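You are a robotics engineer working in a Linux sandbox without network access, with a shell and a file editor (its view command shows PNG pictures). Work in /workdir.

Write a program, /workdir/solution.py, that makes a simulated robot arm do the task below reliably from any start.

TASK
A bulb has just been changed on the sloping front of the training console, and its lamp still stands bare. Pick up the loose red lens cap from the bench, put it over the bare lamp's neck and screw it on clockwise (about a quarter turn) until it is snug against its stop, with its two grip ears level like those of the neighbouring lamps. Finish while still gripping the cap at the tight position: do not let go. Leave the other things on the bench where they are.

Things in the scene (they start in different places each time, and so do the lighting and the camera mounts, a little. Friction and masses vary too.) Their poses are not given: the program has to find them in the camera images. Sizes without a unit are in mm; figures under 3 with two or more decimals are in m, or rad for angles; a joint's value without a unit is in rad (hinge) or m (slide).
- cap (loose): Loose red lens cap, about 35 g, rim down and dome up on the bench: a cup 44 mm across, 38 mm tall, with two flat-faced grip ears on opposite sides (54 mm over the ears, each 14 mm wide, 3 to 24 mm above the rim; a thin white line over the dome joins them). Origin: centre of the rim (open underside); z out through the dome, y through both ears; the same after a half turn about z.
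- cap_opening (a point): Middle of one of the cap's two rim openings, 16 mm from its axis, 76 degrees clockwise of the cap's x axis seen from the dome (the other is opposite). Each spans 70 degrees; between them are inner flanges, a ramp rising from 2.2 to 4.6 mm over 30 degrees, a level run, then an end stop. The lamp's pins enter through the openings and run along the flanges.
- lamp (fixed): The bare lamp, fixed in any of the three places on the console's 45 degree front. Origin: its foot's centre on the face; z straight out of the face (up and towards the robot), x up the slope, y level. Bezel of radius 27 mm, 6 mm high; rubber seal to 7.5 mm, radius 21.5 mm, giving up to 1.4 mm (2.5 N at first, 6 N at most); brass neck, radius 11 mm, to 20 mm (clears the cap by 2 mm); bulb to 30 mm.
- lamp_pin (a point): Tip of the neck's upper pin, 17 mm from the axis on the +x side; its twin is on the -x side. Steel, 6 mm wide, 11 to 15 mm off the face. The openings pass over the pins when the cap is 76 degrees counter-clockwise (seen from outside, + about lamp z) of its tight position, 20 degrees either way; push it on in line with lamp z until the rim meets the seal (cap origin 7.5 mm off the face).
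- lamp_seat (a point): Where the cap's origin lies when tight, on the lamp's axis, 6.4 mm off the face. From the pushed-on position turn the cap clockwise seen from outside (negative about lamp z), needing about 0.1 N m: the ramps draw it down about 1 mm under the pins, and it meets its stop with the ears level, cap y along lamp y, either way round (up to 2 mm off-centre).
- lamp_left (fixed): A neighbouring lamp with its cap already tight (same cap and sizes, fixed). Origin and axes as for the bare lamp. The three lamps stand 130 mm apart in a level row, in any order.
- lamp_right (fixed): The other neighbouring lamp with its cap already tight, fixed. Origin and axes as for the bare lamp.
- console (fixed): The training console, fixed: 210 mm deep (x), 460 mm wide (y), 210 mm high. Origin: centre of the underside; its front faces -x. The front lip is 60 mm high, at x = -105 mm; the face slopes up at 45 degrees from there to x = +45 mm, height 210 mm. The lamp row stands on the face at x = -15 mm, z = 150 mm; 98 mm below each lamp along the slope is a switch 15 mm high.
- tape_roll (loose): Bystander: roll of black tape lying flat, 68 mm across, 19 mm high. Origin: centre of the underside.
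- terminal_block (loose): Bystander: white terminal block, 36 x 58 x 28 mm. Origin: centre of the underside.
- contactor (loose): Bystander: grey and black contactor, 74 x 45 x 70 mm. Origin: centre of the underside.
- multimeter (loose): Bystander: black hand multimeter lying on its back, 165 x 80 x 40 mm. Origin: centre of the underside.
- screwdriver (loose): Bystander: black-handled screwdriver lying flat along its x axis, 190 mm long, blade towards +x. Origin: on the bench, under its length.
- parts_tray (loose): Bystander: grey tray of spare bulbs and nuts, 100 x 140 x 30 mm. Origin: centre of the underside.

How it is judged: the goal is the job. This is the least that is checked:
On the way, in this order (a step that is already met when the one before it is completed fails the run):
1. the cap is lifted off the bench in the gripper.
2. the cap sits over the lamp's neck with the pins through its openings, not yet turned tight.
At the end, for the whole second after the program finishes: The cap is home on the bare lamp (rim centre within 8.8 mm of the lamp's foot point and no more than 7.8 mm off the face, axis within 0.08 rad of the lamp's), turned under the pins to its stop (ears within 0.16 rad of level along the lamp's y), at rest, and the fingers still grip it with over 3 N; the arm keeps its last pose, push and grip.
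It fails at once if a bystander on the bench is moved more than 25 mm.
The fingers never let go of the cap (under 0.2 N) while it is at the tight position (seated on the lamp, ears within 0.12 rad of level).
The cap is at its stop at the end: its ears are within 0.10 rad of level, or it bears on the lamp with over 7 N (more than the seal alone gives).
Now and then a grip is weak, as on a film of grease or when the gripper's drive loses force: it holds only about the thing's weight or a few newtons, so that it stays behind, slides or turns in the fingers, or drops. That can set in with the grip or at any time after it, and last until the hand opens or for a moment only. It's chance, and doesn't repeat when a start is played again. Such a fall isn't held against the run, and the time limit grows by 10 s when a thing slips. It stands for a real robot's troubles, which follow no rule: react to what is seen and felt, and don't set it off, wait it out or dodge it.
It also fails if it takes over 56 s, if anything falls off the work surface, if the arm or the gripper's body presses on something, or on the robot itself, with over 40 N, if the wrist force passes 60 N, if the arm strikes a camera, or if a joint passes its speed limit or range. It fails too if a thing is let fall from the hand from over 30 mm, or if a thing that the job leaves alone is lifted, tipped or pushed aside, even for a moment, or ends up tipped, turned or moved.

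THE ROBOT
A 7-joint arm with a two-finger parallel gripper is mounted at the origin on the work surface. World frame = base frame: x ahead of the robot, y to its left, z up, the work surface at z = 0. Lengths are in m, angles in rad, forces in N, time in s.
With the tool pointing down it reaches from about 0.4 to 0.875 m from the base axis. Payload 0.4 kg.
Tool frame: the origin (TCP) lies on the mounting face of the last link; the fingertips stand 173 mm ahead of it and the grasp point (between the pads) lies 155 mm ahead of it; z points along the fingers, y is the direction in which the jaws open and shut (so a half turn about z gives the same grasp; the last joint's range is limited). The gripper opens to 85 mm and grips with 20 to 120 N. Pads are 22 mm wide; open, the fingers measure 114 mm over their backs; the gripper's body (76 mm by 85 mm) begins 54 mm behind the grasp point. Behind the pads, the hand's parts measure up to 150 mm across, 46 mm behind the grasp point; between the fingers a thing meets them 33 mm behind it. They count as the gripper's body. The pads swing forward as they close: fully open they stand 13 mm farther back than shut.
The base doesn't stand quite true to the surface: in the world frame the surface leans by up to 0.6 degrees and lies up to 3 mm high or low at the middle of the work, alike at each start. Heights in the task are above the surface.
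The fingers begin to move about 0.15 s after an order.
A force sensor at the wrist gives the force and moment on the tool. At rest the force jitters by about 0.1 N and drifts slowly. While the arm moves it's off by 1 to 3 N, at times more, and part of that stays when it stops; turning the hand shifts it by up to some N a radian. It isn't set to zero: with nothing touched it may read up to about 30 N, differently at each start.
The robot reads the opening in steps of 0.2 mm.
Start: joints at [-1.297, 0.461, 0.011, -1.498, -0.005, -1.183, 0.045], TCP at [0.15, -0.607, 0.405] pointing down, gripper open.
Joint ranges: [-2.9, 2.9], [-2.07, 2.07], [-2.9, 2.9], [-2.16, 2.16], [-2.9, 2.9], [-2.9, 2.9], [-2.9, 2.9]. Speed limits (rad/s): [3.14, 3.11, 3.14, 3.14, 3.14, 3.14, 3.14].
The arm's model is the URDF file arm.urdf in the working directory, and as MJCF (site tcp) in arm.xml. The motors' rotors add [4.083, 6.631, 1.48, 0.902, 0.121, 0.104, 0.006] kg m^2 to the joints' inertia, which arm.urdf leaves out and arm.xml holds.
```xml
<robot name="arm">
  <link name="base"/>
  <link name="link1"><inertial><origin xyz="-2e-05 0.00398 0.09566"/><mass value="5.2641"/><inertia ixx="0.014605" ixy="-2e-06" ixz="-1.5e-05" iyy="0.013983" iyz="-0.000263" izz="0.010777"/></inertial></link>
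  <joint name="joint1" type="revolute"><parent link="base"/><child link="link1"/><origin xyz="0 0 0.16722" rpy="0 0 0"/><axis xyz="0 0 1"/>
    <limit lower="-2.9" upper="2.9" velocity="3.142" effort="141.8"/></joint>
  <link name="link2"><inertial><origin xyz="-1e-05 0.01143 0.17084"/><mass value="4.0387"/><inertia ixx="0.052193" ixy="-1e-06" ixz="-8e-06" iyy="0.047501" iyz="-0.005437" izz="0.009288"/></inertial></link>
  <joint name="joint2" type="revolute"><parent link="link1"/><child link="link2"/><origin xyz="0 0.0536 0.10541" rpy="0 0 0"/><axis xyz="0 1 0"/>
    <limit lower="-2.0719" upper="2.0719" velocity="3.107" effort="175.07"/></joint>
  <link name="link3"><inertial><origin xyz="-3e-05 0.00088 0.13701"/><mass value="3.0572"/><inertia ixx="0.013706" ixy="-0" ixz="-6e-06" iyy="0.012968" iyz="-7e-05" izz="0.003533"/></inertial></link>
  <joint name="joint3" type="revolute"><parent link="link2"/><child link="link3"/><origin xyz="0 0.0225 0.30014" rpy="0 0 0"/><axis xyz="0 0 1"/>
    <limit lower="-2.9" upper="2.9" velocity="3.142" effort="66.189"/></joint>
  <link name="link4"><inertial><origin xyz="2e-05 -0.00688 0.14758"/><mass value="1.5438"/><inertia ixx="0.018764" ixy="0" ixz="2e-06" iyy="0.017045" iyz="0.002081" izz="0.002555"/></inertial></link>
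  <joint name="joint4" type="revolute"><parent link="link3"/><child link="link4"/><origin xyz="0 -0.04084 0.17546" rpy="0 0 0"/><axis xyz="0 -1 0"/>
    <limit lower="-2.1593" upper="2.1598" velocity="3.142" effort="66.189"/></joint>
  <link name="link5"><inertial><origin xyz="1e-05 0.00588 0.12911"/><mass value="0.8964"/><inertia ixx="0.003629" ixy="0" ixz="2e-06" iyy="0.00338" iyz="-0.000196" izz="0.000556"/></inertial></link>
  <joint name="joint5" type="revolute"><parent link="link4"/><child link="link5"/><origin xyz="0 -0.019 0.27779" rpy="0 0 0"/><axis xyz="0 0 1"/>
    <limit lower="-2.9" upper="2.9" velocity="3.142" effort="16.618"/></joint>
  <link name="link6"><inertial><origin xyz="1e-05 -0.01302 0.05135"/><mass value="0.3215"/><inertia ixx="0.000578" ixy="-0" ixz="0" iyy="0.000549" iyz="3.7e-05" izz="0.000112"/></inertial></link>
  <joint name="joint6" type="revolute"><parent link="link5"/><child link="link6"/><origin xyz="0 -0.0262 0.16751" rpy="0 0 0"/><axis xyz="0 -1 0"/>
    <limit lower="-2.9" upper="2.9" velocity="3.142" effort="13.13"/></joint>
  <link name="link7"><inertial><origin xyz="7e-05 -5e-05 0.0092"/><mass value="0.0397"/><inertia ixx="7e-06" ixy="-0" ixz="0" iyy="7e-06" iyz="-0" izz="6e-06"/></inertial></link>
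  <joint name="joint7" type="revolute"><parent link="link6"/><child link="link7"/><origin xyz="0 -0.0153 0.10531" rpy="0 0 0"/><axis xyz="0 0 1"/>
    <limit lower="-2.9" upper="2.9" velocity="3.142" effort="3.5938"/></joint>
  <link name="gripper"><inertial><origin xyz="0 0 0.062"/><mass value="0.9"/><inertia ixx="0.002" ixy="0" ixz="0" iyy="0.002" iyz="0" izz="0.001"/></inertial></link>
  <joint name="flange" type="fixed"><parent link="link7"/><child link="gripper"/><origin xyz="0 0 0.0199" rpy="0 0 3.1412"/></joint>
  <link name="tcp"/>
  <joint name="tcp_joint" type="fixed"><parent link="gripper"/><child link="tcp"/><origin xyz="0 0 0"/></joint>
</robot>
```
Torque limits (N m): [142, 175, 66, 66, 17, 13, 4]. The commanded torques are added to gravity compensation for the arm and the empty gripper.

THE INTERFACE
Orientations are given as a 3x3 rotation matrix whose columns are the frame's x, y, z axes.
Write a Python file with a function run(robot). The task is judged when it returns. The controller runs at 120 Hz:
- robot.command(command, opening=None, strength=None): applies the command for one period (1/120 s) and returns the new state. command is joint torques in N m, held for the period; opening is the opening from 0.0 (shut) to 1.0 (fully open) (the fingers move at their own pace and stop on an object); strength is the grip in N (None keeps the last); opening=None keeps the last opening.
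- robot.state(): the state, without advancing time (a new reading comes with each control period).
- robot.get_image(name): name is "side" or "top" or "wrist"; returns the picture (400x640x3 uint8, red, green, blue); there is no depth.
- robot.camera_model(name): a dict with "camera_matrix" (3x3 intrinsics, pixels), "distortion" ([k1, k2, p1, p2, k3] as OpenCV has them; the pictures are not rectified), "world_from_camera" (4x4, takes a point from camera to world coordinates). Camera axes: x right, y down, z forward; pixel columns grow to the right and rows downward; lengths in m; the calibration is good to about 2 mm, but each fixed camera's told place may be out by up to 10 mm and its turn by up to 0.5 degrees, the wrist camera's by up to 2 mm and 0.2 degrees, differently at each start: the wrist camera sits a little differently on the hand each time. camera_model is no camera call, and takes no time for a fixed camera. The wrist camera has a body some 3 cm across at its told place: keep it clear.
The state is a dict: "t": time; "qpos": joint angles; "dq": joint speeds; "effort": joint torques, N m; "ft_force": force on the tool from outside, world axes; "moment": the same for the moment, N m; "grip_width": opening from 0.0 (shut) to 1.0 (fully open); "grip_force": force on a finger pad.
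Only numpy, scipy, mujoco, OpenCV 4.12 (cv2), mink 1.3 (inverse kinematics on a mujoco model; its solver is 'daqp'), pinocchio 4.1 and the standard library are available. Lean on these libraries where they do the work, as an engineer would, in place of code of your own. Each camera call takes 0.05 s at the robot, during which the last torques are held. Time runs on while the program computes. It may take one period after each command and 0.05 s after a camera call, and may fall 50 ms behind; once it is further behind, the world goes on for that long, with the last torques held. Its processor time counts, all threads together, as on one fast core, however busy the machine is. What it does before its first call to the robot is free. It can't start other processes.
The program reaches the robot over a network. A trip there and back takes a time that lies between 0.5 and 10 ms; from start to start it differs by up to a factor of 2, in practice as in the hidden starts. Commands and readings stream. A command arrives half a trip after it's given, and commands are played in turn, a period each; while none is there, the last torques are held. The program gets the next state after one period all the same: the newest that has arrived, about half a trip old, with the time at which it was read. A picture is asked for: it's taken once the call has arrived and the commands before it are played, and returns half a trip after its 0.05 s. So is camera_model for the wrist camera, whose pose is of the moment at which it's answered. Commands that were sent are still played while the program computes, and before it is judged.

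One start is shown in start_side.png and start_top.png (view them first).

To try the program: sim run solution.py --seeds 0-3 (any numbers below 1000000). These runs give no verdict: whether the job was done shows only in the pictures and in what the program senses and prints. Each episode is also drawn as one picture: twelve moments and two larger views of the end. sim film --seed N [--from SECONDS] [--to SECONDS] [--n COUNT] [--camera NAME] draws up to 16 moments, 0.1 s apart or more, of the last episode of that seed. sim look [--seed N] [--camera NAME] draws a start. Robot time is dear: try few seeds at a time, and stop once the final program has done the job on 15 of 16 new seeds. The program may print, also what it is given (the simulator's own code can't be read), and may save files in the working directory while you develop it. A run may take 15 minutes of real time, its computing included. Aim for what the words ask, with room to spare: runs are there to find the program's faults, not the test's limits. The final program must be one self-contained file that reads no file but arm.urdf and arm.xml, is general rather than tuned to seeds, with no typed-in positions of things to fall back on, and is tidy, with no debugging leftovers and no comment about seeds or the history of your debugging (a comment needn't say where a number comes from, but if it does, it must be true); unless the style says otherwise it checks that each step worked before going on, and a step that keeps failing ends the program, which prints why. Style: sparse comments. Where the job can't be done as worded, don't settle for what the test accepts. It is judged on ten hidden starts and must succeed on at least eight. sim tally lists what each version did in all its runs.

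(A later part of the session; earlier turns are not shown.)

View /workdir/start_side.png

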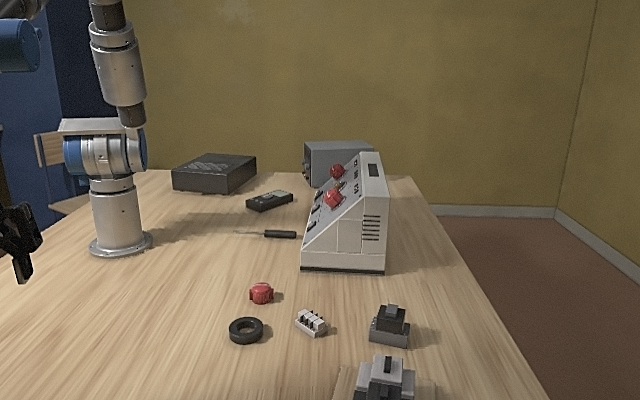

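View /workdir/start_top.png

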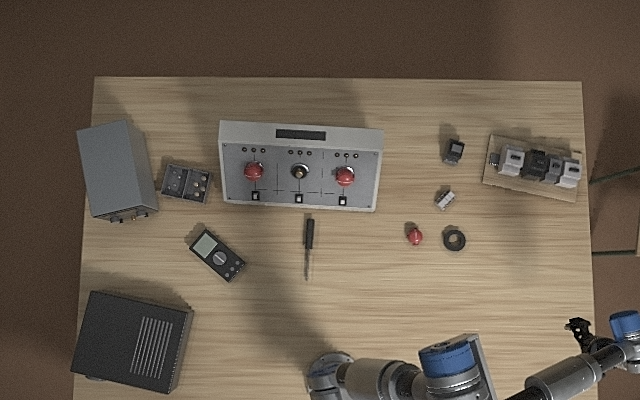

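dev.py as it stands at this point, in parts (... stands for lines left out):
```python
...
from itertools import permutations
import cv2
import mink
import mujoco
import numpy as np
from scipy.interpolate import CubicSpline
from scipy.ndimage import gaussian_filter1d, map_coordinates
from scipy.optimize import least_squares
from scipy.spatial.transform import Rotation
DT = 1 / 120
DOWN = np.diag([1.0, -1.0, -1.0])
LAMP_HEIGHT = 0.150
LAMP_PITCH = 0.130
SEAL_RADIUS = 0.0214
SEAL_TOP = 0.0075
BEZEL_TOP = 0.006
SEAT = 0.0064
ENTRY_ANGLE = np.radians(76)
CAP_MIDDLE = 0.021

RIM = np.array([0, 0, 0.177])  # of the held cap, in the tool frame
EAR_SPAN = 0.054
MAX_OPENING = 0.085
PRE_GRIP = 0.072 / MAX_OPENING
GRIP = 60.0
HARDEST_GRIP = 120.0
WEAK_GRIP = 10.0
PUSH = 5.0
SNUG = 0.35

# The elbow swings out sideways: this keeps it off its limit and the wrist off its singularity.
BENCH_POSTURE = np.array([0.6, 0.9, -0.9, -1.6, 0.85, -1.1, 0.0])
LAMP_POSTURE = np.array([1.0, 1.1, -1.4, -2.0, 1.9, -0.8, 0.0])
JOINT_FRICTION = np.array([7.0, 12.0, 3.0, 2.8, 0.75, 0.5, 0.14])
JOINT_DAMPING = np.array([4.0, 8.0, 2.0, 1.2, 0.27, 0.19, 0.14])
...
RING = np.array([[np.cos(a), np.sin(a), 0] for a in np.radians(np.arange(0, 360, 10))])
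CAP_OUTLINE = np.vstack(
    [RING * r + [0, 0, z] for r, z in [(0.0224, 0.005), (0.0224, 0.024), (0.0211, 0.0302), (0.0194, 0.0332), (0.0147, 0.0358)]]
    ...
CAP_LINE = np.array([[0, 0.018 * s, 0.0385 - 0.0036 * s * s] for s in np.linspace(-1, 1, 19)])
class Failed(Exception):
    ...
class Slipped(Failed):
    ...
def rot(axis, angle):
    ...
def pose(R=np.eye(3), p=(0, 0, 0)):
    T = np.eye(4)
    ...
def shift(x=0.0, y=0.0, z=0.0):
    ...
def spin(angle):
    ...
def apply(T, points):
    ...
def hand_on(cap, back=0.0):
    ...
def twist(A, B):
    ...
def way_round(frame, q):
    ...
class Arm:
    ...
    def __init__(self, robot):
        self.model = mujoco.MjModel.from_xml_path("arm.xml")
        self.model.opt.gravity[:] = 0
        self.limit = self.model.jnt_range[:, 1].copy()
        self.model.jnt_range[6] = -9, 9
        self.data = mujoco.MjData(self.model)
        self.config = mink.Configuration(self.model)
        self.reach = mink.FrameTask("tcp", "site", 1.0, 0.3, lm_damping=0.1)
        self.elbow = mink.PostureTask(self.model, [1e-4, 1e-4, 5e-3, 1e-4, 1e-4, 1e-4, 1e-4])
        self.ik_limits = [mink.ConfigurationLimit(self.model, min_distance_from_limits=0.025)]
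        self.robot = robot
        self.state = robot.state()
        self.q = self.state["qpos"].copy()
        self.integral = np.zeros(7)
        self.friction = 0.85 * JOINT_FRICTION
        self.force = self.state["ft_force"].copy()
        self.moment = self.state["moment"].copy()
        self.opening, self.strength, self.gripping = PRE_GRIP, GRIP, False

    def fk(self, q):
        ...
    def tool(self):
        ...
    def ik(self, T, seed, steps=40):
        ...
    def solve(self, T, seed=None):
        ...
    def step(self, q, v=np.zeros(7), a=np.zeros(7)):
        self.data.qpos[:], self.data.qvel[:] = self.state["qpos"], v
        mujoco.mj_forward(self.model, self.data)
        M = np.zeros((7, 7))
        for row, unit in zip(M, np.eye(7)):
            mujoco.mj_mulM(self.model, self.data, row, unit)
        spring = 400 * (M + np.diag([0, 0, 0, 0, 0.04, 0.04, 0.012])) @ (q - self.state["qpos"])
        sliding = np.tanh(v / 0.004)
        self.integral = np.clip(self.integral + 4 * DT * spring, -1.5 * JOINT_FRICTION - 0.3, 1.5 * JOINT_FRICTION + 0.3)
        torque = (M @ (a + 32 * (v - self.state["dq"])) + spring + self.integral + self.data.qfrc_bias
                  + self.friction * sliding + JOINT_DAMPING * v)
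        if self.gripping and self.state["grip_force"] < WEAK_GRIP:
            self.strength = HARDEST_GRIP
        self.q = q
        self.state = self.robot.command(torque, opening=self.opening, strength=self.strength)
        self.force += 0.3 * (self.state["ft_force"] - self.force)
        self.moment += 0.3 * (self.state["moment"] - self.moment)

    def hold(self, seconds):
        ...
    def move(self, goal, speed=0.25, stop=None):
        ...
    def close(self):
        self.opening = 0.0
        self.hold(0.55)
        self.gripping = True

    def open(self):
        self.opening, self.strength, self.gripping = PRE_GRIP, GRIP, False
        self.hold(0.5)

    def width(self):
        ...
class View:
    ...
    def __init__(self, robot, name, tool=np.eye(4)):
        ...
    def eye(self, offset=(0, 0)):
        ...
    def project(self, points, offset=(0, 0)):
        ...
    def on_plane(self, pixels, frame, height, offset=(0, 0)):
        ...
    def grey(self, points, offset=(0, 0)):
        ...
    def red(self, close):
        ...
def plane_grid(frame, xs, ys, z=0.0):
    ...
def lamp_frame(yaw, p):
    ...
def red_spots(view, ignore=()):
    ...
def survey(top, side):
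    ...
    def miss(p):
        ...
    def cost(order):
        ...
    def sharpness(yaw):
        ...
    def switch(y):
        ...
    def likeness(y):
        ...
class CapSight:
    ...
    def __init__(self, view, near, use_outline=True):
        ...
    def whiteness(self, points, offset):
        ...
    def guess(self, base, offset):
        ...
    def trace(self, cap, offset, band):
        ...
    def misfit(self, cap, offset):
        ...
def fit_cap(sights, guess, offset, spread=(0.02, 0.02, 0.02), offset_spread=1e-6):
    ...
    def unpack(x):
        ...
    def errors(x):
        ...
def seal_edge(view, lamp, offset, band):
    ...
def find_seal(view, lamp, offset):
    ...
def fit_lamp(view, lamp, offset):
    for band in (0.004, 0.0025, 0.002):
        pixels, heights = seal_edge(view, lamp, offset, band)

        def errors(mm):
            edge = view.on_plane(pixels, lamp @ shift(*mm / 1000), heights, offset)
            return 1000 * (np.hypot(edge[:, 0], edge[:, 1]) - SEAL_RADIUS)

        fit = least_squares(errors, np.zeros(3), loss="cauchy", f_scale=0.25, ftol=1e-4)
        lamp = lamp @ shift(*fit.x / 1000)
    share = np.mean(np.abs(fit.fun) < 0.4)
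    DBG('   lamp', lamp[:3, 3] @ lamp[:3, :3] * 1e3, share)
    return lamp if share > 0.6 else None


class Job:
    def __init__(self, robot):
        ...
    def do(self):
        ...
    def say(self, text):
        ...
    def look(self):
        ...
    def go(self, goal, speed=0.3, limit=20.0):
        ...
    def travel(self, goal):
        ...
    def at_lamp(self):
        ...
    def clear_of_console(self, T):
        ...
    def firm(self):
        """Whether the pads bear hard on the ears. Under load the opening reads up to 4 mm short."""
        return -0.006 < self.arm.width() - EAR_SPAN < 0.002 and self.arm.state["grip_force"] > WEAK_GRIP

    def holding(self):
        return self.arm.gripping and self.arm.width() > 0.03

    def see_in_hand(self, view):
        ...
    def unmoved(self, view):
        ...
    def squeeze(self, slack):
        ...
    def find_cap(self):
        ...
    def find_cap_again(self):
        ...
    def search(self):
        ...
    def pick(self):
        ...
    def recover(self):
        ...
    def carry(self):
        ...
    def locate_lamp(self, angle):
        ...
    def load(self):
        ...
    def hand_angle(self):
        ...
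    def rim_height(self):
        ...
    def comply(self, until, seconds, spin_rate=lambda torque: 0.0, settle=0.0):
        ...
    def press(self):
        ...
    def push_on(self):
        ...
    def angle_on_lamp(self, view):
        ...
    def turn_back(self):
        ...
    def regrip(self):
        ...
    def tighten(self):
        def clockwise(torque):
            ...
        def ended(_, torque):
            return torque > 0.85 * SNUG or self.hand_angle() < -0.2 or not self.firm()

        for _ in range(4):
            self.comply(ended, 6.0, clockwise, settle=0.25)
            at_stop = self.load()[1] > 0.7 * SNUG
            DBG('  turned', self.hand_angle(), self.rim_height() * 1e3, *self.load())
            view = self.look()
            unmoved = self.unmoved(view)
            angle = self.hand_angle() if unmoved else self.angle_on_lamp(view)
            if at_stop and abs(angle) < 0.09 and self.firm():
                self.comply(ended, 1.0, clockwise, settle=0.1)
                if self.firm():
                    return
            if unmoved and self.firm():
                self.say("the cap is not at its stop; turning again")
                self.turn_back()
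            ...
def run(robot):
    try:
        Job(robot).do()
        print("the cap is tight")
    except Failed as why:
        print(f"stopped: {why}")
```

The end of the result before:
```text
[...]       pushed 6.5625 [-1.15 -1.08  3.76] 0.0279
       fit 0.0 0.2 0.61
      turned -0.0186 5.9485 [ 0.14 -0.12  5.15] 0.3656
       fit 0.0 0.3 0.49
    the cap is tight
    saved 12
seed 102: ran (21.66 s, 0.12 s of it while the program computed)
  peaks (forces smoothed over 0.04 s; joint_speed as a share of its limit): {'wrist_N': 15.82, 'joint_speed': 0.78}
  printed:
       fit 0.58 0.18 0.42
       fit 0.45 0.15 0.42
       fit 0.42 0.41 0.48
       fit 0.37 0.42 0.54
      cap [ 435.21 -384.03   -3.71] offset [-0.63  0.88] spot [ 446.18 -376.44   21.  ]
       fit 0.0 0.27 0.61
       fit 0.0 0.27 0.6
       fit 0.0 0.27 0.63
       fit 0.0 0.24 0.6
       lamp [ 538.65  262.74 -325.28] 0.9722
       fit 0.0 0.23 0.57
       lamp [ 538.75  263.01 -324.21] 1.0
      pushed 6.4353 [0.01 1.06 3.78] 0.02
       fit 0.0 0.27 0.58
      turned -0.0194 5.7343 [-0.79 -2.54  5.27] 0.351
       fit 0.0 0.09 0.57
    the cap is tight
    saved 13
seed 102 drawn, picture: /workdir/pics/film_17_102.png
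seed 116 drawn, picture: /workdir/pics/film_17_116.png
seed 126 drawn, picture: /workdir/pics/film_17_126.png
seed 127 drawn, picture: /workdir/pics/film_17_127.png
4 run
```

```bash
cd /workdir; python -c "
import pickle,numpy as np
np.set_printoptions(precision=3,suppress=True)
S,L=pickle.load(open('d/r_14.pkl','rb'));print(L[(L[:,0]>7.1)&(L[:,0]<8.5)][::8][:,[0,35,36,37]])"; sim film --seed 127 --from 2 --to 10 --n 12 --camera top
```

View /workdir/pics/film_17_127.png

```text
[[ 7.108  0.846  0.     0.847]
 [ 7.175  0.846  0.     0.   ]
 [ 7.242  0.846  0.     0.   ]
 [ 7.308  0.818  0.     0.   ]
 [ 7.375  0.71   0.     0.   ]
 [ 7.442  0.617 63.682  0.   ]
 [ 7.508  0.617 64.489  0.   ]
 [ 7.575  0.617 64.492  0.   ]
 [ 7.642  0.617 63.893  0.   ]
 [ 7.708  0.629 14.436  0.   ]
 [ 7.775  0.632  1.578  0.   ]
 [ 7.842  0.632  0.969  0.   ]
 [ 7.908  0.632  0.861  0.   ]
 [ 8.042  0.632  0.857  0.   ]
 [ 8.108  0.632  0.857  0.   ]
 [ 8.175  0.632  0.856  0.   ]
 [ 8.242  0.632  0.856  0.   ]
 [ 8.308  0.632  0.856  0.   ]
 [ 8.375  0.632  0.855  0.   ]
 [ 8.442  0.632  0.855  0.847]]
picture: /workdir/pics/part_0_127.png
```

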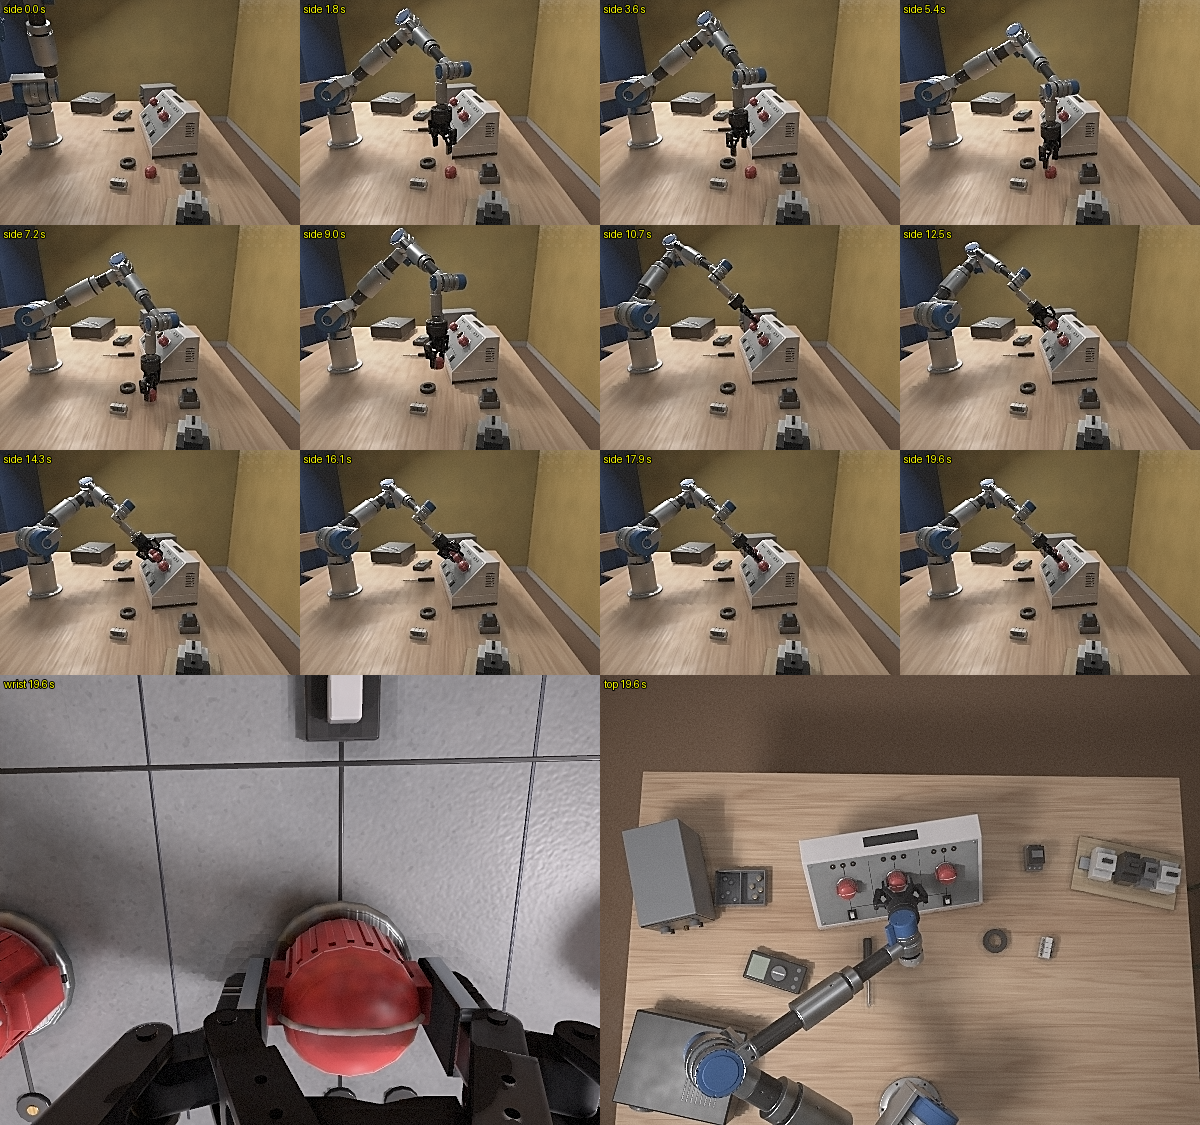

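```bash
cd /workdir; python - <<'E'
import re
s=open('dev.py').read()
def R(a,b):
    global s
    assert s.count(a)==1,(s.count(a),a); s=s.replace(a,b)
R("HARDEST_GRIP = 120.0\n","")
R('''        if self.gripping and self.state["grip_force"] < WEAK_GRIP:
            self.strength = HARDEST_GRIP
''','')
R("self.opening, self.strength, self.gripping = PRE_GRIP, GRIP, False\n\n","self.opening = PRE_GRIP\n\n")
R("self.opening, self.strength, self.gripping = PRE_GRIP, GRIP, False\n","self.opening = PRE_GRIP\n")
R("        self.gripping = True\n","")
R("strength=self.strength","strength=GRIP")
R("self.arm.gripping and","self.arm.opening == 0 and")
R('''        """Whether the pads bear hard on the ears. Under load the opening reads up to 4 mm short."""
        return -0.006 <''','''        """Whether the pads bear hard on the ears. Under load the opening reads about 2 mm short."""
        return -0.005 <''')
R('''                if self.firm():
                    return
''','''                if self.firm():
                    self.say(f"the cap is at its stop, {angle:+.3f} rad from level, {self.rim_height() * 1000:.1f} mm off "
                             f"the face, torque {self.load()[1]:.2f} N m, grip {self.arm.state['grip_force']:.0f} N")
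                    return
''')
R('''        print("the cap is tight")
''','')
open('dev.py','w').write(s)
s=''.join(l for l in s.splitlines(True) if not re.match(r'\s*(DBG|TRACE)\(',l))
R('''    share = np.mean(np.abs(fit.fun) < 0.4)
    return lamp if share > 0.6 else None''','''    return lamp if np.mean(np.abs(fit.fun) < 0.4) > 0.6 else None''')
open('solution.py','w').write(s)
E
cat solution.py | head -400
```

```bash
cd /workdir; sleep 1; tail -n +401 solution.py
```

```text
"""Pick up the loose lens cap and screw it onto the bare lamp of the console."""
from itertools import permutations

import cv2
import mink
import mujoco
import numpy as np
from scipy.interpolate import CubicSpline
from scipy.ndimage import gaussian_filter1d, map_coordinates
from scipy.optimize import least_squares
from scipy.spatial.transform import Rotation

DT = 1 / 120
DOWN = np.diag([1.0, -1.0, -1.0])

LAMP_HEIGHT = 0.150
LAMP_PITCH = 0.130
SEAL_RADIUS = 0.0214
SEAL_TOP = 0.0075
BEZEL_TOP = 0.006
SEAT = 0.0064
ENTRY_ANGLE = np.radians(76)
CAP_MIDDLE = 0.021

RIM = np.array([0, 0, 0.177])  # of the held cap, in the tool frame
EAR_SPAN = 0.054
MAX_OPENING = 0.085
PRE_GRIP = 0.072 / MAX_OPENING
GRIP = 60.0
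WEAK_GRIP = 10.0
PUSH = 5.0
SNUG = 0.35

# The elbow swings out sideways: this keeps it off its limit and the wrist off its singularity.
BENCH_POSTURE = np.array([0.6, 0.9, -0.9, -1.6, 0.85, -1.1, 0.0])
LAMP_POSTURE = np.array([1.0, 1.1, -1.4, -2.0, 1.9, -0.8, 0.0])
JOINT_FRICTION = np.array([7.0, 12.0, 3.0, 2.8, 0.75, 0.5, 0.14])
JOINT_DAMPING = np.array([4.0, 8.0, 2.0, 1.2, 0.27, 0.19, 0.14])

# The parts of the cap that look red, and its white line, as fitted to wrist pictures.
RING = np.array([[np.cos(a), np.sin(a), 0] for a in np.radians(np.arange(0, 360, 10))])
CAP_OUTLINE = np.vstack(
    [RING * r + [0, 0, z] for r, z in [(0.0224, 0.005), (0.0224, 0.024), (0.0211, 0.0302), (0.0194, 0.0332), (0.0147, 0.0358)]]
    + [[x, y, z] for x in (-0.007, 0.007) for y in (-0.027, 0.027) for z in (0.012, 0.024)])
CAP_LINE = np.array([[0, 0.018 * s, 0.0385 - 0.0036 * s * s] for s in np.linspace(-1, 1, 19)])


class Failed(Exception):
    """A step did not work."""


class Slipped(Failed):
    """The cap has to be picked up afresh."""


def rot(axis, angle):
    return Rotation.from_euler(axis, angle).as_matrix()


def pose(R=np.eye(3), p=(0, 0, 0)):
    T = np.eye(4)
    T[:3, :3], T[:3, 3] = R, p
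    return T


def shift(x=0.0, y=0.0, z=0.0):
    return pose(p=(x, y, z))


def spin(angle):
    return pose(rot("z", angle))


def apply(T, points):
    return np.asarray(points) @ T[:3, :3].T + T[:3, 3]


def hand_on(cap, back=0.0):
    """The tool pose that holds a cap at this pose, drawn back along its axis."""
    return cap @ shift(z=back) @ pose(DOWN, RIM)


def twist(A, B):
    """Angle about A's z axis from A's x axis to B's."""
    x = A[:3, :3].T @ B[:3, 0]
    return np.arctan2(x[1], x[0])


def way_round(frame, q):
    """Turn a frame and the hand on it by half turns, to leave the last joint room for the screwing."""
    angle = np.pi * np.floor((2.5 - q[6]) / np.pi)
    return frame @ spin(angle), q + np.eye(7)[6] * angle


class Arm:
    """Joint servo with friction compensation, inverse kinematics and straight moves."""

    def __init__(self, robot):
        self.model = mujoco.MjModel.from_xml_path("arm.xml")
        self.model.opt.gravity[:] = 0
        self.limit = self.model.jnt_range[:, 1].copy()
        self.model.jnt_range[6] = -9, 9
        self.data = mujoco.MjData(self.model)
        self.config = mink.Configuration(self.model)
        self.reach = mink.FrameTask("tcp", "site", 1.0, 0.3, lm_damping=0.1)
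        self.elbow = mink.PostureTask(self.model, [1e-4, 1e-4, 5e-3, 1e-4, 1e-4, 1e-4, 1e-4])
        self.ik_limits = [mink.ConfigurationLimit(self.model, min_distance_from_limits=0.025)]
        self.robot = robot
        self.state = robot.state()
        self.q = self.state["qpos"].copy()
        self.integral = np.zeros(7)
        self.friction = 0.85 * JOINT_FRICTION
        self.force = self.state["ft_force"].copy()
        self.moment = self.state["moment"].copy()
        self.opening = PRE_GRIP

    def fk(self, q):
        self.data.qpos[:] = q
        mujoco.mj_kinematics(self.model, self.data)
        return pose(self.data.site_xmat[0].reshape(3, 3), self.data.site_xpos[0])

    def tool(self):
        return self.fk(self.state["qpos"])

    def ik(self, T, seed, steps=40):
        self.config.update(seed)
        self.elbow.set_target(seed)
        self.reach.set_target(mink.SE3.from_matrix(T))
        for _ in range(steps):
            dq = mink.solve_ik(self.config, [self.reach, self.elbow], 1.0, "daqp", 1e-9, limits=self.ik_limits)
            self.config.integrate_inplace(dq, 1.0)
            if np.abs(dq).max() < 1e-3:
                break
        return self.config.q.copy()

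    def solve(self, T, seed=None):
        seed = (self.q if seed is None else seed).copy()
        seed[6] += twist(self.fk(seed), T)
        q = self.ik(T, seed)
        if np.abs(self.fk(q) - T)[:3, 2:].max() > 0.002:
            raise Failed(f"the hand cannot reach {T[:3, 3].round(3)}")
        return q

    def step(self, q, v=np.zeros(7), a=np.zeros(7)):
        self.data.qpos[:], self.data.qvel[:] = self.state["qpos"], v
        mujoco.mj_forward(self.model, self.data)
        M = np.zeros((7, 7))
        for row, unit in zip(M, np.eye(7)):
            mujoco.mj_mulM(self.model, self.data, row, unit)
        spring = 400 * (M + np.diag([0, 0, 0, 0, 0.04, 0.04, 0.012])) @ (q - self.state["qpos"])
        sliding = np.tanh(v / 0.004)
        self.integral = np.clip(self.integral + 4 * DT * spring, -1.5 * JOINT_FRICTION - 0.3, 1.5 * JOINT_FRICTION + 0.3)
        torque = (M @ (a + 32 * (v - self.state["dq"])) + spring + self.integral + self.data.qfrc_bias
                  + self.friction * sliding + JOINT_DAMPING * v)
        self.q = q
        self.state = self.robot.command(torque, opening=self.opening, strength=GRIP)
        self.force += 0.3 * (self.state["ft_force"] - self.force)
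        self.moment += 0.3 * (self.state["moment"] - self.moment)

    def hold(self, seconds):
        for _ in range(round(seconds / DT)):
            self.step(self.q)

    def move(self, goal, speed=0.25, stop=None):
        """Take the fingertips along a line to the joint goal; False if stop() ended it early."""
        if np.any(np.abs(goal) > self.limit - 0.02):
            raise Failed("a move would pass a joint's range")
        start, end = apply(self.fk(self.q), RIM), apply(self.fk(goal), RIM)
        length = np.linalg.norm(end - start)
        knots = np.linspace(0, 1, 3 + int(length / 0.08))
        path = self.q + np.outer(knots, goal - self.q)
        for i in range(1, len(knots) - 1):
            T = self.fk(path[i])
            T[:3, 3] += start + knots[i] * (end - start) - apply(T, RIM)
            path[i] = self.ik(T, path[i])
        spline = CubicSpline(knots, path)
        turn = np.abs(spline(knots, 1)).max(0) / [0.8, 0.8, 0.8, 0.8, 1.0, 1.0, 1.3]
        seconds = max(0.4, length / speed, 2.8 * np.sqrt(length), turn.max())
        u = np.linspace(0, 1, round(seconds / DT) + 1)
        q = spline(u**3 * (10 - 15 * u + 6 * u**2))
        v = np.gradient(q, DT, axis=0)
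        for point in zip(q, v, np.gradient(v, DT, axis=0)):
            self.step(*point)
            if stop and stop():
                return False
        return True

    def close(self):
        self.opening = 0.0
        self.hold(0.55)

    def open(self):
        self.opening = PRE_GRIP
        self.hold(0.5)

    def width(self):
        return self.state["grip_width"] * MAX_OPENING


class View:
    """A picture with its camera; for the wrist camera also the tool's pose."""

    def __init__(self, robot, name, tool=np.eye(4)):
        self.image = robot.get_image(name)
        model = robot.camera_model(name)
        self.K, self.distortion, self.camera = model["camera_matrix"], model["distortion"], model["world_from_camera"]
        self.tool = tool

    def eye(self, offset=(0, 0)):
        """The camera's place, corrected by an offset across the tool."""
        return self.camera[:3, 3] + self.tool[:3, :2] @ offset

    def project(self, points, offset=(0, 0)):
        local = (np.asarray(points) - self.eye(offset)) @ self.camera[:3, :3]
        n = local[..., :2] / local[..., 2:]
        r2 = (n**2).sum(-1, keepdims=True)
        k1, k2 = self.distortion[:2]
        return n * (1 + k1 * r2 + k2 * r2**2) * np.diag(self.K)[:2] + self.K[:2, 2]

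    def on_plane(self, pixels, frame, height, offset=(0, 0)):
        """Where the pixels' rays meet z = height in the frame, in its coordinates."""
        n = cv2.undistortPoints(np.array(pixels, float).reshape(-1, 1, 2), self.K, self.distortion)[:, 0]
        rays = np.c_[n, np.ones(len(n))] @ self.camera[:3, :3].T @ frame[:3, :3]
        eye = (self.eye(offset) - frame[:3, 3]) @ frame[:3, :3]
        return eye + rays * ((height - eye[2]) / rays[:, 2])[:, None]

    def grey(self, points, offset=(0, 0)):
        uv = self.project(points, offset)
        grey = cv2.cvtColor(self.image, cv2.COLOR_RGB2GRAY).astype(np.float32)
        return map_coordinates(grey, [uv[..., 1], uv[..., 0]], order=1, mode="nearest")

    def red(self, close):
        r, g, b = cv2.split(cv2.blur(self.image.astype(np.float32), (3, 3)))
        redness = (r - 2 * g + b) / (r + g + b + 40)
        mask = (redness > np.clip(0.42 * np.percentile(redness, 99.9), 0.075, 0.12)).astype(np.uint8)
        return cv2.morphologyEx(mask, cv2.MORPH_CLOSE, np.ones((close, close), np.uint8))


def plane_grid(frame, xs, ys, z=0.0):
    x, y = np.meshgrid(xs, ys, indexing="ij")
    return apply(frame, np.stack([x, y, np.full_like(x, z)], -1))


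def lamp_frame(yaw, p):
    return pose(rot("z", yaw) @ rot("y", -np.pi / 4), p)


def red_spots(view, ignore=()):
    mask = view.red(3)
    for p in ignore:
        radius = 0.055 * view.K[0, 0] / np.linalg.norm(p - view.eye())
        cv2.circle(mask, tuple(view.project(p).astype(int)), int(radius), 0, -1)
    _, _, stats, centres = cv2.connectedComponentsWithStats(mask)
    order = 1 + np.argsort(-stats[1:, cv2.CC_STAT_AREA])[:5]
    return [centres[i] for i in order if stats[i, cv2.CC_STAT_AREA] > 40]


def survey(top, side):
    """Roughly, from the fixed cameras: the loose cap, the fitted caps and the bare lamp's frame."""
    cap_height = LAMP_HEIGHT + (SEAT + CAP_MIDDLE) * np.sqrt(0.5)
    spots = red_spots(top)
    if len(spots) < 3:
        raise Failed("the top camera does not see three red caps")
    high, low = (top.on_plane(spots, np.eye(4), z) for z in (cap_height, CAP_MIDDLE))
    to_red = cv2.distanceTransform(1 - side.red(3), cv2.DIST_L2, 3)

    def miss(p):
        return min(map_coordinates(to_red, side.project([p])[:, ::-1].T, order=0, cval=30)[0], 30)

    def cost(order):
        a, b, c = high[order[0]], high[order[1]], low[order[2]]
        spacing = np.abs(np.linalg.norm(a - b) - LAMP_PITCH * np.array([1, 2])).min()
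        return miss(a) + miss(b) + miss(c) + 1000 * spacing + (1000 if a[1] < b[1] else 0)

    left, right, loose = min(permutations(range(len(spots)), 3), key=cost)
    row, middle = high[left] - high[right], (high[left] + high[right]) / 2

    def sharpness(yaw):
        strip = top.grey(plane_grid(pose(rot("z", yaw), middle), np.arange(-0.15, 0.15, 0.001), np.arange(-0.2, 0.2, 0.008)))
        return np.sum(np.diff(strip.mean(1)) ** 2)

    yaw = max(np.arctan2(-row[0], row[1]) + np.arange(-0.06, 0.061, 0.004), key=sharpness)
    centre = lamp_frame(yaw, middle) @ shift(z=-SEAT - CAP_MIDDLE)
    if np.linalg.norm(row) > 1.5 * LAMP_PITCH:
        return low[loose], high[[left, right]], centre

    def switch(y):
        span = np.arange(-0.03, 0.031, 0.002)
        return top.grey(plane_grid(centre @ shift(-0.098, y), span, span, 0.008))

    def likeness(y):
        known = switch(np.sign(y) * LAMP_PITCH / 2)[4:-4, 4:-4]
        return cv2.matchTemplate(switch(y), known, cv2.TM_CCOEFF_NORMED).max()

    return low[loose], high[[left, right]], centre @ shift(y=max((-1.5 * LAMP_PITCH, 1.5 * LAMP_PITCH), key=likeness))


class CapSight:
    """The cap's red outline and white line in one wrist picture."""

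    def __init__(self, view, near, use_outline=True):
        mask = cv2.morphologyEx(view.red(13), cv2.MORPH_OPEN, np.ones((3, 3), np.uint8))
        _, labels, stats, centres = cv2.connectedComponentsWithStats(mask)
        blobs = [i for i in range(1, len(stats)) if stats[i, cv2.CC_STAT_AREA] > 1200]
        if not blobs:
            raise Slipped("the wrist camera does not see the cap")
        blob = min(blobs, key=lambda i: np.linalg.norm(centres[i] - view.project(near)))
        hull = cv2.convexHull(cv2.findNonZero((labels == blob).astype(np.uint8)))
        inside = cv2.fillConvexPoly(np.zeros(labels.shape, np.float32), hull, 1)
        paleness = np.log((view.image[..., 1] + np.float32(10)) / (view.image[..., 0] + np.float32(10)))
        ridge = cv2.morphologyEx(cv2.blur(paleness, (3, 3)), cv2.MORPH_TOPHAT, np.ones((13, 13)))
        self.view, self.centre, self.use_outline = view, centres[blob], use_outline
        self.extent = (hull[:, 0] @ RING[:, :2].T).max(0)
        self.ridge = cv2.GaussianBlur(ridge * inside, (0, 0), 1.4)

    def whiteness(self, points, offset):
        uv = self.view.project(points, offset)
        return map_coordinates(self.ridge, [uv[..., 1], uv[..., 0]], order=1)

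    def guess(self, base, offset):
        """The pose of the cap, supposing it stands on the frame's xy plane."""
        x, y, _ = self.view.on_plane(self.centre, base, CAP_MIDDLE + 0.002, offset)[0]
        across = np.arange(-0.003, 0.0031, 0.001)
        lines = CAP_LINE + across[:, None, None] * [1, 0, 0]
        poses = [base @ shift(x, y) @ spin(a) for a in np.radians(np.arange(-90, 90, 3))]
        score = self.whiteness(np.array([apply(T, lines) for T in poses]), offset).mean(-1)
        turn, side = np.unravel_index(score.argmax(), score.shape)
        return poses[turn] @ shift(across[side])

    def trace(self, cap, offset, band):
        points = apply(cap, CAP_LINE[:, None] + np.arange(-band, band, 0.0001)[:, None] * [1, 0, 0])
        white = gaussian_filter1d(self.whiteness(points, offset), 3, axis=1)
        self.line = self.view.project(points[np.arange(len(points)), white.argmax(1)], offset)
        self.contrast = np.median(white.max(1))

    def misfit(self, cap, offset):
        """Pixel errors of the outline and of the line. The low wall mirrors the bench, so it counts for little."""
        extent = self.view.project(apply(cap, CAP_OUTLINE), offset) @ RING[:, :2].T
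        weight = np.where(CAP_OUTLINE[extent.argmax(0), 2] > 0.02, 0.5, 0.15) * self.use_outline
        line = self.view.project(apply(cap, CAP_LINE), offset)
        along = (line[-1] - line[0]) / np.linalg.norm(line[-1] - line[0])
        return weight * (extent.max(0) - self.extent), (line - self.line) @ [-along[1], along[0]]


def fit_cap(sights, guess, offset, spread=(0.02, 0.02, 0.02), offset_spread=1e-6):
    """Refine the cap's place and turn about its axis, and the camera's offset. None if it does not fit."""
    scale = np.r_[spread, 0.5, offset_spread, offset_spread]

    def unpack(x):
        x = x * scale
        return guess @ shift(*x[:3]) @ spin(x[3]), offset + x[4:]

    def errors(x):
        found = unpack(x)
        return np.concatenate([part for sight in sights for part in sight.misfit(*found)] + [0.5 * x])

    x = np.zeros(6)
    for band in (0.009, 0.005, 0.003):
        for sight in sights:
            sight.trace(*unpack(x), band)
        x = least_squares(errors, x, loss="soft_l1", f_scale=0.5, ftol=1e-3, max_nfev=20).x
    found = unpack(x)
    for sight in sights:
        outline, line = (np.median(np.abs(part)) for part in sight.misfit(*found))
        if outline > 2 or line > 2 or sight.contrast < 0.2:
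            return None, offset
    return found


def seal_edge(view, lamp, offset, band):
    """Pixels on the black seal's outer edge, and their heights off the face."""
    facing = RING @ apply(np.linalg.inv(lamp), view.eye(offset)) > SEAL_RADIUS
    heights = np.where(facing, BEZEL_TOP, SEAL_TOP)
    radii = SEAL_RADIUS + np.arange(-band, band, 0.0001)
    points = apply(lamp, RING[:, None] * radii[:, None] + heights[:, None, None] * [0, 0, 1])
    rise = gaussian_filter1d(view.grey(points, offset), 3, axis=1, order=1)
    return view.project(points[np.arange(len(RING)), rise.argmax(1)], offset), heights


def find_seal(view, lamp, offset):
    """Search the face around the lamp's supposed place for the dark ring."""
    span = np.arange(-60, 61) * 0.001
    face = np.log(view.grey(plane_grid(lamp, span, span, SEAL_TOP), offset) + 10)
    radius = np.hypot(*np.mgrid[-26:27, -26:27])
    ring = ((radius < 13) | (radius > 21)).astype(np.float32)
    score = cv2.matchTemplate(face, ring, cv2.TM_CCOEFF_NORMED, mask=(radius <= 26).astype(np.float32))
    i, j = np.unravel_index(np.nanargmax(score), score.shape)
    return lamp @ shift(span[i + 26], span[j + 26])


def fit_lamp(view, lamp, offset):
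    for band in (0.004, 0.0025, 0.002):
        pixels, heights = seal_edge(view, lamp, offset, band)

        def errors(mm):
            edge = view.on_plane(pixels, lamp @ shift(*mm / 1000), heights, offset)
            return 1000 * (np.hypot(edge[:, 0], edge[:, 1]) - SEAL_RADIUS)

        fit = least_squares(errors, np.zeros(3), loss="cauchy", f_scale=0.25, ftol=1e-4)
        lamp = lamp @ shift(*fit.x / 1000)
```

```text
    return lamp if np.mean(np.abs(fit.fun) < 0.4) > 0.6 else None


class Job:
    def __init__(self, robot):
        self.robot = robot
        self.arm = Arm(robot)
        self.spot, self.fitted_caps, self.lamp = survey(View(robot, "top"), View(robot, "side"))
        self.park = self.arm.q
        self.offset = np.zeros(2)
        self.cap = self.bench_q = self.in_hand = None
        self.unloaded = {}

    def do(self):
        for tries_left in (3, 2, 1, 0):
            try:
                self.pick()
                self.carry()
                self.push_on()
                self.tighten()
                return
            except Slipped as why:
                if not tries_left:
                    raise
                self.say(f"{why}; picking it up again")
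                self.recover()

    def say(self, text):
        print(f"{self.arm.state['t']:.1f} s: {text}")

    def look(self):
        self.arm.hold(0.25)
        return View(self.robot, "wrist", self.arm.tool())

    def go(self, goal, speed=0.3, limit=20.0):
        """Move to a tool pose or to joint angles; False if a force over the limit stopped the move."""
        arm = self.arm
        q = arm.solve(goal) if goal.ndim == 2 else goal
        before = arm.force.copy()
        if arm.move(q, speed, stop=lambda: np.linalg.norm(arm.force - before) > limit):
            return True
        arm.q, arm.integral = arm.state["qpos"].copy(), np.zeros(7)
        return False

    def travel(self, goal):
        if not self.go(goal):
            raise Failed("the hand ran into something")

    def at_lamp(self):
        return self.arm.tool()[2, 2] > -0.9

    def clear_of_console(self, T):
        """The same tool pose, with the fingers raised over the bystanders and off the console's face."""
        tip = apply(T, RIM)
        raised = np.r_[tip[:2], max(tip[2], 0.10)]
        normal = self.lamp[:3, 2]
        raised += normal * max(0, 0.12 - (raised - self.lamp[:3, 3]) @ normal)
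        return shift(*raised - tip) @ T

    # The grip

    def firm(self):
        """Whether the pads bear hard on the ears. Under load the opening reads about 2 mm short."""
        return -0.005 < self.arm.width() - EAR_SPAN < 0.002 and self.arm.state["grip_force"] > WEAK_GRIP

    def holding(self):
        return self.arm.opening == 0 and self.arm.width() > 0.03

    def see_in_hand(self, view):
        """The white line's shift and turn in the hand; a slide or tilt of the cap shows as a shift."""
        expected = view.tool @ pose(DOWN, RIM)
        sight = CapSight(view, apply(expected, [0, 0, CAP_MIDDLE]), use_outline=False)
        cap, _ = fit_cap([sight], expected, self.offset, spread=(0.02, 1e-6, 1e-6))
        if cap is None:
            return np.full(2, np.nan)
        return np.array([apply(np.linalg.inv(expected), cap[:3, 3])[0], twist(expected, cap)])

    def unmoved(self, view):
        return self.holding() and np.all(np.abs(self.see_in_hand(view) - self.in_hand) < [0.001, 0.06])

    def squeeze(self, slack):
        """Close on the ears and note how the cap sits; True for a firm grip no further off than the slack."""
        self.arm.close()
        self.in_hand = self.see_in_hand(self.look())
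        return self.firm() and abs(self.in_hand[0]) < slack

    # On the bench

    def find_cap(self):
        """Three views give the cap's pose and, as the hand turns between them, the camera's offset."""
        arm = self.arm
        bench = shift(*self.spot[:2])
        seed = BENCH_POSTURE + np.eye(7)[0] * np.arctan2(self.spot[1], self.spot[0])
        first = arm.solve(hand_on(bench, 0.10) @ shift(-0.02), seed)
        first[6] = -1.8
        if self.at_lamp():
            self.travel(arm.solve(self.clear_of_console(arm.fk(first)), first))
        self.travel(first)
        sights = [CapSight(self.look(), self.spot)]
        cap, _ = fit_cap(sights, sights[0].guess(bench, self.offset), self.offset, spread=(0.02, 0.02, 1e-6))
        if cap is None:
            raise Slipped("the cap is not seen standing on its rim")
        cap, seed = way_round(cap, arm.solve(hand_on(cap, 0.05)))
        for goal in (hand_on(cap, 0.08) @ shift(-0.05), hand_on(cap, 0.05)):
            self.travel(arm.solve(goal, seed))
            sights.append(CapSight(self.look(), cap[:3, 3]))
        cap, self.offset = fit_cap(sights, cap, self.offset, offset_spread=0.003)
        if cap is None:
            raise Slipped("the views of the cap disagree")
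        return cap

    def find_cap_again(self):
        """The cap's pose if it stands about where it was picked, else None."""
        try:
            sight = CapSight(self.look(), self.cap[:3, 3])
        except Slipped:
            return None
        cap, _ = fit_cap([sight], sight.guess(self.cap, self.offset), self.offset, spread=(0.02, 0.02, 1e-6))
        if cap is None or np.linalg.norm(cap[:3, 3] - self.cap[:3, 3]) > 0.03:
            return None
        return cap if abs(twist(self.cap, cap)) < 0.3 else None

    def search(self):
        """A dropped cap's rough place on the bench, from the fixed cameras."""
        lamps = np.vstack([self.fitted_caps, apply(self.lamp, [0, 0, SEAT + CAP_MIDDLE])])
        ahead = self.lamp[:3, 2] * [-np.sqrt(2), -np.sqrt(2), 0]
        for parked in (False, True):
            if parked:
                self.travel(self.park)
            for name in ("top", "side"):
                self.arm.hold(0.1)
                view = View(self.robot, name)
                for spot in red_spots(view, ignore=lamps):
                    place = view.on_plane(spot, np.eye(4), CAP_MIDDLE)[0]
                    from_row = place - lamps.mean(0)
                    on_console = from_row @ ahead > -0.07 and abs(from_row @ self.lamp[:3, 1]) < 0.23
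                    if not on_console and np.hypot(*place[:2]) < 0.85:
                        return place
        raise Failed("the cap is not to be seen on the bench")

    def pick(self):
        if self.cap is None:
            self.cap = self.find_cap()
        self.travel(hand_on(self.cap, 0.045))
        self.bench_q = self.arm.q
        if not self.go(hand_on(self.cap), speed=0.05, limit=6.0):
            raise Slipped("the fingers met something on the way down to the cap")
        if not self.squeeze(slack=0.002):
            raise Slipped("the cap is not gripped well")
        self.travel(hand_on(self.cap, 0.012))
        if not (self.unmoved(self.look()) and self.firm()):
            raise Slipped("the cap did not come up firmly")

    def recover(self):
        """Stand the cap back on the bench if it is still in the fingers, and find it again."""
        arm = self.arm
        at_lamp = self.at_lamp()
        if at_lamp and self.rim_height() < 0.07:
            self.travel(arm.fk(arm.q) @ shift(z=self.rim_height() - 0.075))
        if at_lamp and self.holding():
            self.travel(arm.solve(self.clear_of_console(hand_on(self.cap)), self.bench_q))
            at_lamp = False
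        if self.holding() and apply(arm.tool(), RIM)[2] > 0.06:
            self.travel(hand_on(self.cap, 0.04))
        if self.holding():
            self.go(hand_on(self.cap), speed=0.04, limit=4.0)
        arm.open()
        if self.cap is not None and not at_lamp:
            self.travel(hand_on(self.cap, 0.05))
            self.cap = self.find_cap_again()
            if self.cap is not None:
                return
        if not at_lamp:
            self.travel(self.clear_of_console(arm.fk(arm.q)))
        self.cap, self.spot = None, self.search()

    # At the lamp

    def carry(self):
        """Take the cap to the lamp, holding it to one side so that the camera sees past it."""
        arm = self.arm
        self.travel(self.clear_of_console(arm.fk(arm.q)))
        if not (self.firm() and self.unmoved(self.look())):
            raise Slipped("the grip on the cap gave way")
        self.lamp, seed = way_round(self.lamp, arm.solve(hand_on(self.lamp, 0.03), LAMP_POSTURE))
        self.travel(arm.solve(hand_on(self.lamp, 0.075) @ shift(-0.035), seed))
        self.locate_lamp(0.0)

    def locate_lamp(self, angle):
        """Measure the lamp, and the force sensor's zero with the hand at this angle."""
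        for _ in range(3):
            view = self.look()
            if not self.unmoved(view):
                raise Slipped("the cap moved or fell on the way")
            lamp = fit_lamp(view, find_seal(view, self.lamp, self.offset), self.offset)
            if lamp is not None:
                self.lamp = lamp
                self.unloaded[angle] = np.r_[self.arm.force, self.arm.moment]
                return
        raise Failed("the wrist camera does not find the bare lamp")

    def load(self):
        """Force on the hand in the lamp's axes, and torque about the lamp."""
        share = self.hand_angle() / ENTRY_ANGLE
        zero = share * self.unloaded[ENTRY_ANGLE] + (1 - share) * self.unloaded[0.0]
        R = self.lamp[:3, :3]
        return (self.arm.force - zero[:3]) @ R, (self.arm.moment - zero[3:]) @ R[:, 2]

    def hand_angle(self):
        """Counter-clockwise from the tight position."""
        return twist(self.lamp, self.arm.tool())

    def rim_height(self):
        return apply(np.linalg.inv(self.lamp) @ self.arm.tool(), RIM)[2]

    def comply(self, until, seconds, spin_rate=lambda torque: 0.0, settle=0.0):
        """Press the cap on, giving way sideways and turning it, till until() has held for the settling time."""
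        arm = self.arm
        T, velocity, met = arm.fk(arm.q), np.zeros(4), 0.0
        for _ in range(round(seconds / DT)):
            force, torque = self.load()
            sideways = 0.001 * (force[:2] - np.clip(force[:2], -1.5, 1.5))
            height = self.rim_height()
            outward = (0.0025 if height > 0.011 else 0.0012) * (force[2] - PUSH)
            if height < SEAT - 0.004:
                outward = max(outward, 0)
            velocity += 0.25 * (np.r_[np.clip([*sideways, outward], -0.015, 0.015), spin_rate(torque)] - velocity)
            T = shift(*self.lamp[:3, :3] @ velocity[:3] * DT) @ T @ spin(-velocity[3] * DT)
            q = arm.ik(T, arm.q - np.eye(7)[6] * velocity[3] * DT, steps=1)
            arm.step(q, (q - arm.q) / DT)
            met = met + DT if until(force, torque) else 0.0
            if met > settle:
                return

    def press(self):
        self.comply(lambda force, _: force[2] > 3.0 or self.rim_height() < SEAT - 0.003, 4.0, settle=0.25)

    def push_on(self):
        for nudge in ((0, 0), (0.0012, 0), (-0.0006, 0.001), (-0.0006, -0.001)):
            self.travel(hand_on(self.lamp @ spin(ENTRY_ANGLE), 0.045) @ shift(-0.04))
            self.locate_lamp(ENTRY_ANGLE)
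            entry = self.lamp @ spin(ENTRY_ANGLE) @ shift(*nudge)
            self.travel(hand_on(entry, 0.036))
            self.go(hand_on(entry, 0.023), limit=4.0)
            self.press()
            if not (self.unmoved(self.look()) and self.firm()):
                self.regrip()
            if self.rim_height() < SEAL_TOP + 0.0035:
                return
            self.say("the cap stopped short of the seal")
            self.travel(hand_on(entry, 0.045))
        raise Failed("the cap does not go over the lamp's neck")

    def angle_on_lamp(self, view):
        """The cap's angle from the tight position, whether or not it has kept with the hand."""
        sight = CapSight(view, apply(self.lamp, [0, 0, SEAT + CAP_MIDDLE]))
        base = self.lamp @ spin(ENTRY_ANGLE / 2) @ shift(z=SEAL_TOP)
        guess = base @ spin(twist(base, sight.guess(base, self.offset)))
        cap, _ = fit_cap([sight], guess, self.offset, spread=(0.0005, 0.0005, 0.005))
        if cap is not None:
            x, y, z = apply(np.linalg.inv(self.lamp), cap[:3, 3])
            if np.hypot(x, y) < 0.007 and z < 0.011:
                return twist(self.lamp, cap)
        raise Slipped("the cap is not over the lamp's neck")

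    def turn_back(self):
        goal = min(self.hand_angle() + 0.5, ENTRY_ANGLE)
        self.comply(lambda *_: self.hand_angle() > goal, 2.0, lambda _: 0.7)

    def regrip(self):
        """Take a new hold of the cap where it hangs on the neck, but never at the tight position."""
        self.say("the grip slipped at the lamp; gripping again")
        for _ in range(5):
            if self.angle_on_lamp(self.look()) < 0.25:
                self.turn_back()
                continue
            self.arm.open()
            angle = self.angle_on_lamp(self.look())
            self.travel(hand_on(self.lamp @ spin(angle), SEAL_TOP))
            if self.squeeze(slack=0.005):
                return self.press()
        raise Failed("the cap could not be gripped again")

    def tighten(self):
        def clockwise(torque):
            gain = 3.5 if self.hand_angle() > 0.2 else 1.2
            return -np.clip(gain * (SNUG - torque), -0.3, 0.9)

        def ended(_, torque):
            return torque > 0.85 * SNUG or self.hand_angle() < -0.2 or not self.firm()

        for _ in range(4):
            self.comply(ended, 6.0, clockwise, settle=0.25)
            at_stop = self.load()[1] > 0.7 * SNUG
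            view = self.look()
            unmoved = self.unmoved(view)
            angle = self.hand_angle() if unmoved else self.angle_on_lamp(view)
            if at_stop and abs(angle) < 0.09 and self.firm():
                self.comply(ended, 1.0, clockwise, settle=0.1)
                if self.firm():
                    self.say(f"the cap is at its stop, {angle:+.3f} rad from level, {self.rim_height() * 1000:.1f} mm off "
                             f"the face, torque {self.load()[1]:.2f} N m, grip {self.arm.state['grip_force']:.0f} N")
                    return
            if unmoved and self.firm():
                self.say("the cap is not at its stop; turning again")
                self.turn_back()
            else:
                self.regrip()
        raise Failed("the cap does not reach its stop")


def run(robot):
    try:
        Job(robot).do()
    except Failed as why:
        print(f"stopped: {why}")
```

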